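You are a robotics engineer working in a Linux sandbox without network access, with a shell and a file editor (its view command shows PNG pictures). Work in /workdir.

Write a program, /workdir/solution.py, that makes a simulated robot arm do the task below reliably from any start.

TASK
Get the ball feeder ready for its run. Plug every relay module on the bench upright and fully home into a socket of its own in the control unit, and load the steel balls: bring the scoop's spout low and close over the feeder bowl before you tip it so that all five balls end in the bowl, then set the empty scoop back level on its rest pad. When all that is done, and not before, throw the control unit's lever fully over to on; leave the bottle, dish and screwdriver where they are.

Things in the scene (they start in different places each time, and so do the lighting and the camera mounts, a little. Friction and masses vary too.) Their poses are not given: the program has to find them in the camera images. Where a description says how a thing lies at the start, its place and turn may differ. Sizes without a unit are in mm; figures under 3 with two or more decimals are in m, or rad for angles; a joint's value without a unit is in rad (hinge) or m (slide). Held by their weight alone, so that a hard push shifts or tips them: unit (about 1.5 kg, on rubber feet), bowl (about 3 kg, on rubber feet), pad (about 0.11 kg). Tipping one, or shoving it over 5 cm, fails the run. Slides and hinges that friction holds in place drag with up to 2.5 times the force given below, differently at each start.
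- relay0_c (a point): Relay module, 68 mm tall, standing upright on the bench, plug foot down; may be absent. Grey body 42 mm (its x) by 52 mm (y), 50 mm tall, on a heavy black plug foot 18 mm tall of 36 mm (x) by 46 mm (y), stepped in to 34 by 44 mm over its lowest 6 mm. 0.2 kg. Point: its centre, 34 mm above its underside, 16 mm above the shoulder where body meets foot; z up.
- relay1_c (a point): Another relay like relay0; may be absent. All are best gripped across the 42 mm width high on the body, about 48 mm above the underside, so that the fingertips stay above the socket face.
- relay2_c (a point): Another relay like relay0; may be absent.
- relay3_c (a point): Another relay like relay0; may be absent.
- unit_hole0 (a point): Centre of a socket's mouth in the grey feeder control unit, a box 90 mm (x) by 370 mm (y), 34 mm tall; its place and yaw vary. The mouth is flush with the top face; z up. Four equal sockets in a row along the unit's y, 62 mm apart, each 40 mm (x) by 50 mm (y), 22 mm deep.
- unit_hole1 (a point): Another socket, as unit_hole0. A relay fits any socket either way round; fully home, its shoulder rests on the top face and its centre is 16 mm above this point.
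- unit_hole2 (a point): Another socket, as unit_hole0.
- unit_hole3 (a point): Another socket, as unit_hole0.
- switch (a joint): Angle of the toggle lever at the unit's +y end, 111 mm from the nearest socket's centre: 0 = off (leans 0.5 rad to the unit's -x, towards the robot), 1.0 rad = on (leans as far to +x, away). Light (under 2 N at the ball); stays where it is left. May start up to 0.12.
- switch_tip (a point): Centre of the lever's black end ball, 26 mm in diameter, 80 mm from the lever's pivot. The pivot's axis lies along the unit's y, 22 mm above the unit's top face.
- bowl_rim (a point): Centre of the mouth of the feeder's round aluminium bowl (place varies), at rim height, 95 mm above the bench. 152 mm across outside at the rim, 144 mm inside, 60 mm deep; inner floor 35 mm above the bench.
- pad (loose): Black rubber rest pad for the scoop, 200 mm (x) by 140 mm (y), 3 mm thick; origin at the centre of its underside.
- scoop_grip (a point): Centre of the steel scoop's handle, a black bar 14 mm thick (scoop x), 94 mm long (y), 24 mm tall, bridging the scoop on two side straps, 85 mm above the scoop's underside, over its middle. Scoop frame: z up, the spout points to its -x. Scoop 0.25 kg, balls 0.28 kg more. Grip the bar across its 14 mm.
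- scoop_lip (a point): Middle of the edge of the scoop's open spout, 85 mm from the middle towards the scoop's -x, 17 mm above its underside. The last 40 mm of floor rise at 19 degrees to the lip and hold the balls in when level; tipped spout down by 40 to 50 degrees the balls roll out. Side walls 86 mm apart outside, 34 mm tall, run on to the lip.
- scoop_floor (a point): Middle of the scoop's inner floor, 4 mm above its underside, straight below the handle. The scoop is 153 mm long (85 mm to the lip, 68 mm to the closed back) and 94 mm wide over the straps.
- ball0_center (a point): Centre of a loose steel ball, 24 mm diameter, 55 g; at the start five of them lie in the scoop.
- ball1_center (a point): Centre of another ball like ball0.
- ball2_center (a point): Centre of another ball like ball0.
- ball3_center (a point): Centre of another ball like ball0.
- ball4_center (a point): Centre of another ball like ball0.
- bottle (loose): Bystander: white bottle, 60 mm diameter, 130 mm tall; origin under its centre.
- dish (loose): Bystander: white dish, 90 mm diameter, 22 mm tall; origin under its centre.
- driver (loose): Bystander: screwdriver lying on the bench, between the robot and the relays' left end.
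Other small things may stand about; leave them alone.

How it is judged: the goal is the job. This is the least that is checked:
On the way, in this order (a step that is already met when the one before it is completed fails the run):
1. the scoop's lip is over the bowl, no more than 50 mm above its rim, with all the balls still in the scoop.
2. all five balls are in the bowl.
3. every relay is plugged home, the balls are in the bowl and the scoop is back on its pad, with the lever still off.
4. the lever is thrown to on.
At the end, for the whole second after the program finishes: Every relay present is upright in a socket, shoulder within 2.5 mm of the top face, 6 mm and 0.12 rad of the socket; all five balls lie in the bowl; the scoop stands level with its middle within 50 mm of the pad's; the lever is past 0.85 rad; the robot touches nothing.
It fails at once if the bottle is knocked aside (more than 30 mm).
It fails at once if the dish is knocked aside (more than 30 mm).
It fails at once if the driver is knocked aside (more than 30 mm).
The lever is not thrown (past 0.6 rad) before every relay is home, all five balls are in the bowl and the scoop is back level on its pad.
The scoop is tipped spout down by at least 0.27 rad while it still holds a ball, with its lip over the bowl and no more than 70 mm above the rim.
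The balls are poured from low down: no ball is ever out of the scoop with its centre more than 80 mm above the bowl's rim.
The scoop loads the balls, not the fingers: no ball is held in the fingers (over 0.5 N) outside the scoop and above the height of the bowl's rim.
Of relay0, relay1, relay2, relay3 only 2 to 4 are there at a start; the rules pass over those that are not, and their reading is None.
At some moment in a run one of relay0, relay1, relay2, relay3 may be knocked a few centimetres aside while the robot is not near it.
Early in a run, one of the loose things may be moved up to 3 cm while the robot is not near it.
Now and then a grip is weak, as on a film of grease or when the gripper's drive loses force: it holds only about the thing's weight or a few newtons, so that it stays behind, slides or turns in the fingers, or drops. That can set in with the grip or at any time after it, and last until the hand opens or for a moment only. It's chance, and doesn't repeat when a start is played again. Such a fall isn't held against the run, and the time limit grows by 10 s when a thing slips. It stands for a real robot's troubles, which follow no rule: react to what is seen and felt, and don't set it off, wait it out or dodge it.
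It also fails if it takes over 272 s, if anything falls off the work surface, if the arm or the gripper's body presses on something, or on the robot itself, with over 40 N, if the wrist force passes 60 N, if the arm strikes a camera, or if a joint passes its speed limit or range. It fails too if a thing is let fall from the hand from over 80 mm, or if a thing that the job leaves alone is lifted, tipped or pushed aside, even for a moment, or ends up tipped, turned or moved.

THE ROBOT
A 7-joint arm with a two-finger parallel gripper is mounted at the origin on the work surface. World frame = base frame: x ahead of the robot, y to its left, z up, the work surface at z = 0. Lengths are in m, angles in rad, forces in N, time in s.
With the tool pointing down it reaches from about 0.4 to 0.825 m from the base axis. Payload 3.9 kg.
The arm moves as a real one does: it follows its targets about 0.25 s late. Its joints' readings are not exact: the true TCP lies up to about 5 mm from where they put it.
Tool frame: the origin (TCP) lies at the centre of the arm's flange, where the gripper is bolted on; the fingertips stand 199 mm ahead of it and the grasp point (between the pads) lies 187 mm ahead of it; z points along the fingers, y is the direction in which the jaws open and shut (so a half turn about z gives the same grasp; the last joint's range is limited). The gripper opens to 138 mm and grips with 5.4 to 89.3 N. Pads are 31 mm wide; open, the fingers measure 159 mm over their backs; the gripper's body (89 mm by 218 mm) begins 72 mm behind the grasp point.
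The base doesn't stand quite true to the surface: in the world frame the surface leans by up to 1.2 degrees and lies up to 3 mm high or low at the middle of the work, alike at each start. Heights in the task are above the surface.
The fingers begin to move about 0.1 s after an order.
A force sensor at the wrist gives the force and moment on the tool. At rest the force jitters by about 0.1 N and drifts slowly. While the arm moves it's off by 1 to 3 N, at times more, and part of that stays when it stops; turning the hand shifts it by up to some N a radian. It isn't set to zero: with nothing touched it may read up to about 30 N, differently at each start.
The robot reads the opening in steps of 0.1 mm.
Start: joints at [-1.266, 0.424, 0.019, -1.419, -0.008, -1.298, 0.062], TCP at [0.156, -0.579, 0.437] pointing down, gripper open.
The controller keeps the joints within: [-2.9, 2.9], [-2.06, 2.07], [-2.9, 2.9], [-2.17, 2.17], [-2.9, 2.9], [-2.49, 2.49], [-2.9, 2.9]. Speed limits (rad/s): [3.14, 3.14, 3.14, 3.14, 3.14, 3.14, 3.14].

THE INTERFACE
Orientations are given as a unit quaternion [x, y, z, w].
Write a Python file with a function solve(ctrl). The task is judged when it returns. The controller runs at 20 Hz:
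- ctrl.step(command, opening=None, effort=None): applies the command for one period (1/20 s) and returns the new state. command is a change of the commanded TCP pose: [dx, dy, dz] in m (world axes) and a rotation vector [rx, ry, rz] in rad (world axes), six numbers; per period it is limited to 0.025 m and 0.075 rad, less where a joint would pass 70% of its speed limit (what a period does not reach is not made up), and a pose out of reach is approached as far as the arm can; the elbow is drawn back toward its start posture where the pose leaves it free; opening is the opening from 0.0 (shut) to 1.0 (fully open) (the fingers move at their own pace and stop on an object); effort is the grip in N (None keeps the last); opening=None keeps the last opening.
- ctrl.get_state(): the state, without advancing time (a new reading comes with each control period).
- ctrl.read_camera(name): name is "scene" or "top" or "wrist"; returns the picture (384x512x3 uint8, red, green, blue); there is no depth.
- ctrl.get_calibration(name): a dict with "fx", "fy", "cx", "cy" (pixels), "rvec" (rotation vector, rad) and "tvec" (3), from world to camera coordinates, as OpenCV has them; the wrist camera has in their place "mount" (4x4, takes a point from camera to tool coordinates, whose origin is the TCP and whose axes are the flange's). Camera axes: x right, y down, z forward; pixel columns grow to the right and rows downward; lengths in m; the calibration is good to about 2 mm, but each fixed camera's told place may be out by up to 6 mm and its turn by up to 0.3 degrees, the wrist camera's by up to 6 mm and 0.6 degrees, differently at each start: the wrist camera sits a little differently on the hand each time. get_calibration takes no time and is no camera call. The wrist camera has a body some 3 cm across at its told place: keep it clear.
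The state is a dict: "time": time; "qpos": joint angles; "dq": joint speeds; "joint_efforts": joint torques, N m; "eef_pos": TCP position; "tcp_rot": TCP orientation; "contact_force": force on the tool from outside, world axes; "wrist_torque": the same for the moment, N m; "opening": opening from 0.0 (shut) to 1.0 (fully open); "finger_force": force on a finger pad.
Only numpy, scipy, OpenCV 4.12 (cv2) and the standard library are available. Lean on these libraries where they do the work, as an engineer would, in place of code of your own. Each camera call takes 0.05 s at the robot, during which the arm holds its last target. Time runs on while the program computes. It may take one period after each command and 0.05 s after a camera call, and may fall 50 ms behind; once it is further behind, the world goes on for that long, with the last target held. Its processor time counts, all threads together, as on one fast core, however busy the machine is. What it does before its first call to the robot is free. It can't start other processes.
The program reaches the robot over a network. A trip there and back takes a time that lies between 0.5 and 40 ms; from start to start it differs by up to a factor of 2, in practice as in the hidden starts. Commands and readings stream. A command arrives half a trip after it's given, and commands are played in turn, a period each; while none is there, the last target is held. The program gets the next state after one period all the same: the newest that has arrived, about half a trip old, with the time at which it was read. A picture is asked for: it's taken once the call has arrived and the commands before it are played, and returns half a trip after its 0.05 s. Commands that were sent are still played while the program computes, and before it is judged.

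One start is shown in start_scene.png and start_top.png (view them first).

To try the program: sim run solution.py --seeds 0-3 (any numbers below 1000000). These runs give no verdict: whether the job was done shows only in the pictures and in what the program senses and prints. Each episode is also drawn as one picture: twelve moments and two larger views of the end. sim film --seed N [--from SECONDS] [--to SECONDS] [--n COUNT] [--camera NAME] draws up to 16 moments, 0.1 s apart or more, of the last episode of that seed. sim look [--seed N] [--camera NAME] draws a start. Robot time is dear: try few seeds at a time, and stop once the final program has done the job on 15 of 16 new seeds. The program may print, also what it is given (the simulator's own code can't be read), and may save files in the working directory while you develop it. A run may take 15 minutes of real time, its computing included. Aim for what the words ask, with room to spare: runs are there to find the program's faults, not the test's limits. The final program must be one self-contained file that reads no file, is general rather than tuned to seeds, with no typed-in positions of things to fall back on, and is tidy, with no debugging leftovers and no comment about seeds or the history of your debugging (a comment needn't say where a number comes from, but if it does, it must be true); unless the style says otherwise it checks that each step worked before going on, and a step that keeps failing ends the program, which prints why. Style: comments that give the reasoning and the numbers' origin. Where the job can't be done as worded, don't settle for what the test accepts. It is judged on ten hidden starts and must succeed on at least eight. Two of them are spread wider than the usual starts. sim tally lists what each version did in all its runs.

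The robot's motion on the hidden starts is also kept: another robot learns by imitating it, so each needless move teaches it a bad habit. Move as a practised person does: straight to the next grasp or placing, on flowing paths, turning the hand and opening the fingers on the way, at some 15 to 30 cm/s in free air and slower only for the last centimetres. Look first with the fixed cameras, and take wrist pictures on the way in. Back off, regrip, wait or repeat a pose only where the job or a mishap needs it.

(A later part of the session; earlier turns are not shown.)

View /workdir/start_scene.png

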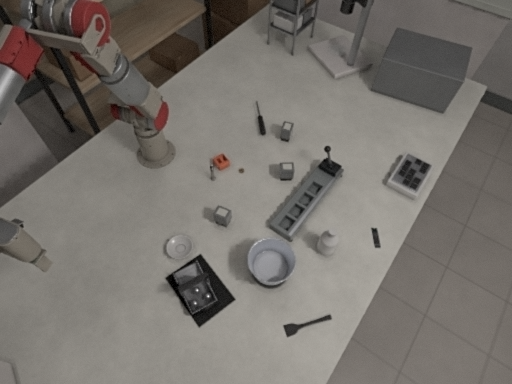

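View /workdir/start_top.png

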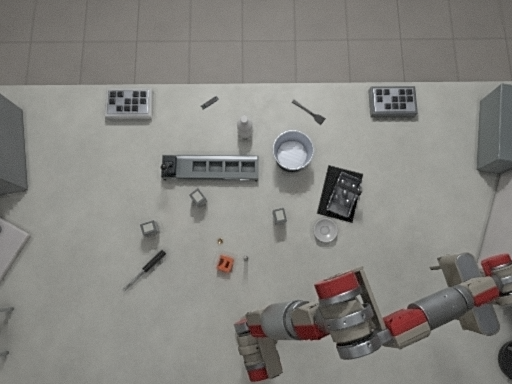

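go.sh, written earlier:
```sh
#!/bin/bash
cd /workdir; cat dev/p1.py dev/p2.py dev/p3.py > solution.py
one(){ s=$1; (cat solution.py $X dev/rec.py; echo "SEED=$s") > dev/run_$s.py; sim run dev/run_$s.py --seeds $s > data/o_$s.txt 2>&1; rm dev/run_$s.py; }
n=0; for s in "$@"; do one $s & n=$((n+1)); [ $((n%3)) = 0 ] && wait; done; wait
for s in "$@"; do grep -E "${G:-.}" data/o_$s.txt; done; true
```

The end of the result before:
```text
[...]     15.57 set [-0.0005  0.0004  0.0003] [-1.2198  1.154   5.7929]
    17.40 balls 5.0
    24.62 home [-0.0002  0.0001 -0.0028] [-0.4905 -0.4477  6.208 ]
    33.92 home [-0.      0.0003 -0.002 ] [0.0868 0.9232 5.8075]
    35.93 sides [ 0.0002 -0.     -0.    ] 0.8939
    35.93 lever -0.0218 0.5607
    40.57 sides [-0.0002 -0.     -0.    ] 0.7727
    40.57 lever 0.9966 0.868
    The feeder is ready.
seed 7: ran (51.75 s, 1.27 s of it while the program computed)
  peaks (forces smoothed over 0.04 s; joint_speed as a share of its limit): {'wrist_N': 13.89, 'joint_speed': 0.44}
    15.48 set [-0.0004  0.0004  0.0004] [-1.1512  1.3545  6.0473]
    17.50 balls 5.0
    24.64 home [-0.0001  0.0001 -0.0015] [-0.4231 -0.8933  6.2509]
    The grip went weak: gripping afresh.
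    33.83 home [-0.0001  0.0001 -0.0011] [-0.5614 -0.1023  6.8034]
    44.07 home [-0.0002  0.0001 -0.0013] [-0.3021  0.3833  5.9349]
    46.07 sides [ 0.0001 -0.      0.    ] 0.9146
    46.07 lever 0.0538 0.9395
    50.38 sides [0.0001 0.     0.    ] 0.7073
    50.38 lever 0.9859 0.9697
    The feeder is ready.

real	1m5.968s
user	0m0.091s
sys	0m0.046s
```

```bash
cd /workdir; cat dev/p1.py
```

```bash
cd /workdir; cat dev/p2.py; cat dev/go.sh dev/drop.py dev/rec.py dev/sub.py
```

```bash
cd /workdir; head -c 28000 dev/p3.py
```

```bash
cd /workdir; tail -c +28001 dev/p3.py; sim tally
```

```text
"""Gets the ball feeder ready: pours the balls into the bowl, plugs in the relays, throws the lever.

Every thing is found by laying its known outline on the edges in a picture: roughly in the two fixed
cameras before the arm moves, then exactly in wrist pictures taken on the way in. The wrist camera's mount
is measured against the fingers, and a held relay is seen by the same camera as its socket, so the errors
of the calibration and of the joint readings all but cancel where the fit is tight.

Sizes are from the task text unless a comment says that they were measured in pictures.
"""
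from itertools import product

import cv2
import numpy as np
from scipy.optimize import least_squares, linear_sum_assignment
from scipy.spatial.transform import Rotation

MM = 1e-3


class Failure(Exception):
    """The job cannot go on; the text says why."""


class Mishap(Exception):
    """A step went wrong in a way that is worth another try."""


# ---------------------------------------------------------------- poses (4x4 matrices)

def pose(position=(0, 0, 0), yaw=0.0):
    T = np.eye(4)
    c, s = np.cos(yaw), np.sin(yaw)
    T[:2, :2] = [[c, -s], [s, c]]
    T[:3, 3] = position
    return T


def turn(vector, about=(0, 0, 0)):
    """A turn by a rotation vector about a point."""
    T = np.eye(4)
    T[:3, :3] = cv2.Rodrigues(np.array(vector, float))[0]
    T[:3, 3] = about - T[:3, :3] @ about
    return T


def tilted(T, up):
    """T turned the shortest way until its z points along `up`."""
    T = T.copy()
    T[:3, :3] = Rotation.align_vectors([up], [T[:3, 2]])[0].as_matrix() @ T[:3, :3]
    return T


def apply(T, points):
    return np.asarray(points) @ T[:3, :3].T + T[:3, 3]


def within(T, points):
    """World points in the frame T."""
    return (np.asarray(points) - T[:3, 3]) @ T[:3, :3]


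def yaw_of(T):
    return np.arctan2(T[1, 0], T[0, 0])


def tilt_of(T):
    return np.arccos(np.clip(T[2, 2], -1, 1))


def wrap(angle):
    return (angle + np.pi) % (2 * np.pi) - np.pi


def apart(A, B):
    """Distance between two poses along the bench."""
    return np.linalg.norm(A[:2, 3] - B[:2, 3])


def fan(half, step):
    """Angles in rad from -half to half, which are given in degrees."""
    return np.radians(np.arange(-half, half + 1e-6, step))


# ---------------------------------------------------------------- outlines of the things, in mm

STEP, EITHER, RIDGE = 0, 1, 2  # brighter on a known side / on either side / a thin bright line


class Outline:
    """Points on a thing's edges, each with the edge's direction, a direction across it (towards the
    brighter side, for a STEP) and its kind."""

    def __init__(self, *edges):
        self.points, self.along, self.across, self.kind = (np.concatenate(c) for c in zip(*edges))


def line(a, b, across, kind, pitch=3.0):
    a, b = np.array(a, float), np.array(b, float)
    length = np.linalg.norm(b - a)
    n = max(3, round(length / pitch))
    points = a + np.outer((np.arange(n) + 0.5) / n, b - a)
    return (points * MM, np.tile((b - a) / length, (n, 1)), np.tile(np.array(across, float), (n, 1)),
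            np.full(n, kind))


def rectangle(half_x, half_y, z, kind, bright_inside=False, y=0.0, pitch=3.0):
    """The four edges of a level rectangle, short of the corners, which are blurred."""
    out = -1 if bright_inside else 1
    a, b = half_x - 2, half_y - 2
    return [edge for s in (-1, 1) for edge in (
        line((s * half_x, y - b, z), (s * half_x, y + b, z), (s * out, 0, 0), kind, pitch),
        line((-a, y + s * half_y, z), (a, y + s * half_y, z), (0, s * out, 0), kind, pitch))]


def circle(radius, z, kind, n, bright_inside=False):
    a = np.arange(n) * 2 * np.pi / n
    out = np.c_[np.cos(a), np.sin(a), np.zeros(n)]
    return ((out * radius + [0, 0, z]) * MM, np.cross([0, 0, 1], out), -out if bright_inside else out,
            np.full(n, kind))


def lying_relay(half_width, height):
    """A relay on its side, foot towards -y: the body's upper face and the black foot, 3 mm narrower."""
    w, foot = half_width - 3, height - 3
    return Outline(
        *[line((s * half_width, -14, height), (s * half_width, 32, height), (s, 0, 0), EITHER) for s in (-1, 1)],
        *[line((s * w, -28, foot), (s * w, -19, foot), (s, 0, 0), STEP, 1.5) for s in (-1, 1)],
        line((-w, 34, height), (w, 34, height), (0, 1, 0), EITHER),
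        line((2 - w, -16, height), (w - 2, -16, height), (0, 1, 0), STEP, 2),
        line((3 - w, -34, foot - 1), (w - 3, -34, foot - 1), (0, -1, 0), STEP, 2))


# A relay's origin is under its foot. The pale label on its top measures 26 by 34 in the pictures.
LABEL_EDGES = rectangle(13, 17, 68, STEP, bright_inside=True, pitch=2)
LABEL = Outline(*LABEL_EDGES)
RELAY = Outline(*LABEL_EDGES, *rectangle(20.5, 25.5, 68, EITHER, pitch=5))
LYING = {0.042: lying_relay(21, 52), 0.052: lying_relay(26, 42)}  # by the width that the jaws meet

# The unit's origin is on the bench under the middle of the row of sockets. Measured in the pictures: the
# mouths look 1 mm wider all round than the sockets, a bright strip runs along the +x side, and the box
# reaches from y = -133 to 237.
SOCKET_Y = (93, 31, -31, -93)
UNIT = Outline(
    *[edge for y in SOCKET_Y for edge in rectangle(21, 26, 34, STEP, y=y)],
    line((28.8, -120, 34), (28.8, 150, 34), (1, 0, 0), STEP, 5),
    line((40, -120, 34), (40, 150, 34), (-1, 0, 0), STEP, 8),
    line((-44.7, -125, 34), (-44.7, 225, 34), (-1, 0, 0), EITHER, 8),
    line((44.4, -125, 34), (44.4, 225, 34), (1, 0, 0), EITHER, 8),
    line((-40, -132.8, 34), (40, -132.8, 34), (0, -1, 0), EITHER, 4),
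    line((-40, 236.5, 34), (40, 236.5, 34), (0, 1, 0), EITHER, 4))
UNIT_SIDES = Outline(*[line((x, 110, 34), (x, 232, 34), (1, 0, 0), EITHER) for x in (-44.7, 44.4)])  # by the lever
KNOB = Outline(circle(13, 0, STEP, 48))

PAD = Outline(*rectangle(100, 70, 3, STEP, pitch=6))
# The rim shows as an edge or as a glint. The floor's radius was measured in the pictures.
BOWL = Outline(circle(75, 95, EITHER, 90), circle(74, 95, RIDGE, 90), circle(56, 35, EITHER, 45))
# A steel ball darkens from its highlight outwards, which tells it from its round shadow.
BALL = Outline(circle(12, 0, EITHER, 48), circle(8, 0, STEP, 32, bright_inside=True))
# The handle's top, the glinting tops of the three walls, and the lip.
SCOOP = Outline(
    *rectangle(7, 47, 97, EITHER),
    line((-83, 41.5, 34), (64, 41.5, 34), (0, 1, 0), RIDGE, 4),
    line((-83, -41.5, 34), (64, -41.5, 34), (0, -1, 0), RIDGE, 4),
    line((66.5, -39, 34), (66.5, 39, 34), (1, 0, 0), RIDGE, 3),
    line((-85, -37, 17), (-85, 37, 17), (1, 0, 0), STEP, 4))

# The open hand against the bench, in the tool frame: the pads' tips and far edges, the fingers' tips and
# backs, the body's edge. Fitted to wrist pictures from 24 different mounts, which it matches to 0.2 pixel.
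HAND = Outline(
    line((-11, -69.2, 197.3), (10, -69.2, 197.3), (0, 1, 0), STEP, 2),
    line((-11, 69.1, 197.3), (10, 69.1, 197.3), (0, -1, 0), STEP, 2),
    line((-14.2, -69.2, 196), (-14.2, -69.2, 176), (0, 1, 0), STEP, 2),
    line((-14.2, 69.1, 196), (-14.2, 69.1, 176), (0, -1, 0), STEP, 2),
    line((14.5, -73.5, 199), (14.5, -78, 199), (1, 0, 0), STEP, 1),
    line((14.5, 73.5, 199), (14.5, 78, 199), (1, 0, 0), STEP, 1),
    line((14.5, -79.6, 196), (14.5, -81.5, 140), (1, 0, 0), STEP, 4),
    line((14.5, 78.9, 196), (14.5, 80.9, 140), (1, 0, 0), STEP, 4),
    line((26.35, -30, 94.65), (26.35, 5, 94.65), (1, 0, 0), STEP, 2))

# Boxes (two corners) that cover a thing in a picture.
RELAY_BOX = (-22, -27, 18), (22, 27, 69)
SCOOP_BOX = (-87, -48, 0), (70, 48, 36)


def held_relay(eye):
    """The label, and whichever of the shoulder and the foot's two steps sticks out farthest as seen from
    `eye` (in the relay's frame, on its +y side). That low edge shows how the relay leans in the fingers."""
    y, z = max([(25.7, 18), (23, 6), (22, 0)], key=lambda e: (e[0] * MM - eye[1]) / (eye[2] - e[1] * MM))
    return Outline(*LABEL_EDGES, line((-14, y, z), (14, y, z), (0, 1, 0), STEP, 4))


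# ---------------------------------------------------------------- pictures

class View:
    """A picture, the pose of the camera that took it, and the part of it that nothing known covers."""

    def __init__(self, picture, calibration, camera):
        grey = cv2.cvtColor(picture, cv2.COLOR_RGB2GRAY).astype(np.float32)
        self.grey = cv2.GaussianBlur(grey, (0, 0), 0.7)
        c = calibration
        self.P = np.array([[c["fx"], 0, c["cx"]], [0, c["fy"], c["cy"]], [0, 0, 1]]) @ np.linalg.inv(camera)[:3]
        self.eye = camera[:3, 3]
        self.open = np.zeros(grey.shape, np.uint8)
        self.open[4:-4, 4:-4] = 1

    def project(self, points):
        q = points @ self.P[:, :3].T + self.P[:, 3]
        return q[:, :2] / np.maximum(q[:, 2:], 1e-2)

    def hide(self, T, box):
        """Ignore from now on what this box (two corners in mm, in the frame T) covers."""
        corners = apply(T, np.array(list(product(*zip(*box)))) * MM)
        cv2.fillConvexPoly(self.open, cv2.convexHull(np.rint(self.project(corners)).astype(np.int32)), 0)

    def sees(self, points):
        u, v = np.clip(np.rint(self.project(points)), 0, np.array(self.open.shape[::-1]) - 1).astype(int).T
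        return self.open[v, u] > 0

    def plan(self, frame, cell, size):
        """The frame's xy plane seen square on (columns along x, rows along y), and where it is in sight."""
        H = (self.P @ frame)[:, [0, 1, 3]] * [cell, cell, 1]
        return (cv2.warpPerspective(self.grey, H, size, flags=cv2.INTER_LINEAR | cv2.WARP_INVERSE_MAP),
                cv2.warpPerspective(self.open, H, size, flags=cv2.INTER_NEAREST | cv2.WARP_INVERSE_MAP))

    def facing(self, point):
        """A frame at this point whose z looks at the camera: in its xy plane a ball's outline is a circle."""
        return tilted(pose(point), self.eye - point)

    def edges(self, outline, T, reach):
        """Look up to `reach` pixels to each side of the outline at pose T for its edges. Returns the
        indices of the points in sight, where their edges are, the edges' normals, and their contrast."""
        points = apply(T, outline.points)
        seen = np.flatnonzero(self.sees(points))
        if not len(seen):
            return seen, None, None, None
        points, kind = points[seen], outline.kind[seen, None]
        uv = self.project(points)
        along, across = (self.project(points + MM * d[seen] @ T[:3, :3].T) - uv
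                         for d in (outline.along, outline.across))
        along /= np.linalg.norm(along, axis=1, keepdims=True) + 1e-9
        normal = along[:, ::-1] * [1, -1]
        normal *= np.where((normal * across).sum(1, keepdims=True) < 0, -1, 1)
        # Brightness across the edge in half pixels, averaged over three pixels along it.
        offsets = np.arange(-reach - 2, reach + 2.1, 0.5)
        track = uv[:, None] + normal[:, None] * offsets[:, None]
        profile = sum(cv2.remap(self.grey, (track + k * along[:, None]).astype(np.float32), None,
                                cv2.INTER_CUBIC, borderMode=cv2.BORDER_REPLICATE) for k in (-1, 0, 1)) / 3
        slope = profile[:, 5:-3] - profile[:, 3:-5]
        ridge = (profile[:, 4:-4] - np.maximum(profile[:, :-8], profile[:, 8:])) / 2
        response = np.where(kind == STEP, slope, np.where(kind == EITHER, abs(slope), ridge))
        offsets = offsets[4:-4]
        # Of two edges of like strength the nearer is the likelier. A parabola places it between samples.
        k = (response * (1 - 0.4 * (offsets / reach) ** 2))[:, 1:-1].argmax(1) + 1
        a, b, c = (response[np.arange(len(k)), k + i] for i in (-1, 0, 1))
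        peak = offsets[k] + 0.25 * np.clip((a - c) / np.minimum(a - 2 * b + c, -1e-6), -2, 2)
        return seen, uv + normal * peak[:, None], normal, b


def fit(view, outline, guess, doubt, reaches=(6, 3, 2, 2), pivot=(0, 0, 0)):
    """Lay an outline on the picture's edges. `doubt` is how far the guess may be off: three shifts (mm) and
    three turns about `pivot` (rad) in the thing's own axes, 0 for what is known. Returns the pose and its
    support: the share of the points in sight that have an edge within a pixel, 0 if too few are in sight."""
    doubt = np.array(doubt) * [MM, MM, MM, 1, 1, 1]
    free = np.flatnonzero(doubt)

    def moved(x):
        step = np.zeros(6)
        step[free] = x * doubt[free]
        return guess @ pose(step[:3]) @ turn(step[3:], pivot)

    def misses(x):
        return ((view.project(apply(moved(x), outline.points[seen])) - found) * normal).sum(1)

    x = np.zeros(len(free))
    for reach in reaches:
        seen, found, normal, contrast = view.edges(outline, moved(x), reach)
        if len(seen) < 0.12 * len(outline.points):
            return guess, 0.0
        # Pixel noise is about 2 grey levels, so a contrast of 1 means nothing and one of 5 is a sure edge.
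        trust = np.clip((contrast - 1) / 4, 0, 1)
        for _ in range(2):
            # Cauchy weights, so that a shadow's edge taken for the thing's own has little pull.
            weight = trust / np.sqrt(1 + (misses(x) / (reach / 4)) ** 2) / (reach / 3)
            x = least_squares(lambda x: np.r_[weight * misses(x), x], x, method="lm", xtol=1e-3, ftol=1e-3).x
    return moved(x), np.mean((abs(misses(x)) < 1) & (contrast > 2))


def edge_field(plan, kind):
    """Two channels that give an edge's direction, with a length that levels off at 1 for a clear edge,
    so that shape counts and lighting does not. Where the side does not matter the angle is doubled."""
    image = np.log(plan + 15)
    if kind == RIDGE:
        xx, yy, xy = (cv2.Sobel(image, -1, *d, ksize=3, scale=0.25) for d in ((2, 0), (0, 2), (1, 1)))
        ridge = (xx + yy < 0) / (np.sqrt((xx - yy) ** 2 + 4 * xy ** 2) + np.float32(0.05))
        return cv2.merge([(yy - xx) * ridge, -2 * xy * ridge])
    x, y = cv2.Sobel(image, -1, 1, 0, scale=0.125), cv2.Sobel(image, -1, 0, 1, scale=0.125)
    size = np.sqrt(x * x + y * y + np.float32(0.03 ** 2))
    x, y = x / size, y / size
    return cv2.merge([x, y] if kind == STEP else [x * x - y * y, 2 * x * y])


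class Search:
    """How well an outline that stands on a frame's xy plane matches a view, at each of the given yaws and
    at each place up to `half` from the frame's origin. A score of 1 is a clear edge at every point."""

    def __init__(self, view, outline, frame, half, yaws, cell):
        cells = np.ceil(np.broadcast_to(half, 2) / cell).astype(int)
        self.corner, self.cell, self.yaws = frame @ pose(np.r_[-cells * cell, 0]), cell, yaws
        margin = int(np.linalg.norm(outline.points[:, :2], axis=1).max() / cell) + 2
        width, height = 2 * cells + 1
        size = (int(width + 2 * margin), int(height + 2 * margin))
        self.scores = np.zeros((len(yaws), height, width), np.float32)
        for level, kind in set(zip(outline.points[:, 2], outline.kind)):
            part = (outline.points[:, 2] == level) & (outline.kind == kind)
            plan, in_sight = view.plan(self.corner @ pose((-margin * cell, -margin * cell, level)), cell, size)
            field = edge_field(plan, kind) * in_sight[..., None]
            for score, yaw in zip(self.scores, yaws):
                u, v = np.rint(apply(pose(yaw=yaw), outline.points[part])[:, :2] / cell).astype(int).T + margin
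                angle = np.arctan2(outline.across[part, 1], outline.across[part, 0]) + yaw
                angle *= 1 if kind == STEP else 2
                template = np.zeros((np.ptp(v) + 1, np.ptp(u) + 1, 2), np.float32)
                np.add.at(template, (v - v.min(), u - u.min()), np.c_[np.cos(angle), np.sin(angle)])
                window = field[v.min():v.max() + height, u.min():u.max() + width]
                score += cv2.matchTemplate(window, template, cv2.TM_CCORR)
        self.scores /= len(outline.points)

    def blend(self, other, slack):
        """Blend in a poorer camera's search of the same grid, whose places may be off by `slack`."""
        kernel = np.ones((2 * round(slack / self.cell) + 1,) * 2, np.uint8)
        for score, second in zip(self.scores, other.scores):
            score += 0.3 * (cv2.dilate(second, kernel) - score)
        return self

    def peaks(self, count, spacing=0.04):
        """The best matches as (pose, score), at least `spacing` apart."""
        best = self.scores.max(0)
        result = []
        for _ in range(count):
            _, score, _, (u, v) = cv2.minMaxLoc(best)
            yaw = self.yaws[self.scores[:, v, u].argmax()]
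            result.append((self.corner @ pose((u * self.cell, v * self.cell, 0), yaw), score))
            cv2.circle(best, (u, v), round(spacing / self.cell), -1, -1)
        return result

    def best(self):
        return self.peaks(1)[0]


def best_of(matches):
    """The (pose, score) with the highest score."""
    return max(matches, key=lambda match: match[1])


class Bench:
    """The bench's plane in the arm's own coordinates, from the heights at which things are seen to stand."""

    def __init__(self):
        # Least squares for the height at x = 0.55 m (+-4 mm) and the two slopes. The things spread far
        # along y but little along x, so the slope along x is held closer to level.
        self.rows = [[1 / 0.004, 0, 0, 0], [0, 1 / 0.005, 0, 0], [0, 0, 1 / 0.015, 0]]
        self.plane = np.zeros(3)

    def note(self, T):
        x, y, z = T[:3, 3]
        self.rows.append(np.array([1, x - 0.55, y, z]) / 0.0015)
        rows = np.array(self.rows)
        self.plane = np.linalg.lstsq(rows[:, :3], rows[:, 3], rcond=None)[0]

    def level(self, T):
        """The bench's z under T."""
        return self.plane @ [1, T[0, 3] - 0.55, T[1, 3]]

    def square(self, T):
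        return tilted(T, np.r_[-self.plane[1:], 1])

    def lay(self, T, height=0.0):
        """The pose at T's place and yaw that stands square on the bench, `height` above it."""
        return self.square(pose((*T[:2, 3], self.level(T) + height), yaw_of(T)))

    def carries(self, T):
        """Whether a thing at T stands on the bench itself, and is not perched or leaning."""
        return T[2, 3] - self.level(T) < 0.014 and tilt_of(T) < 0.12
```

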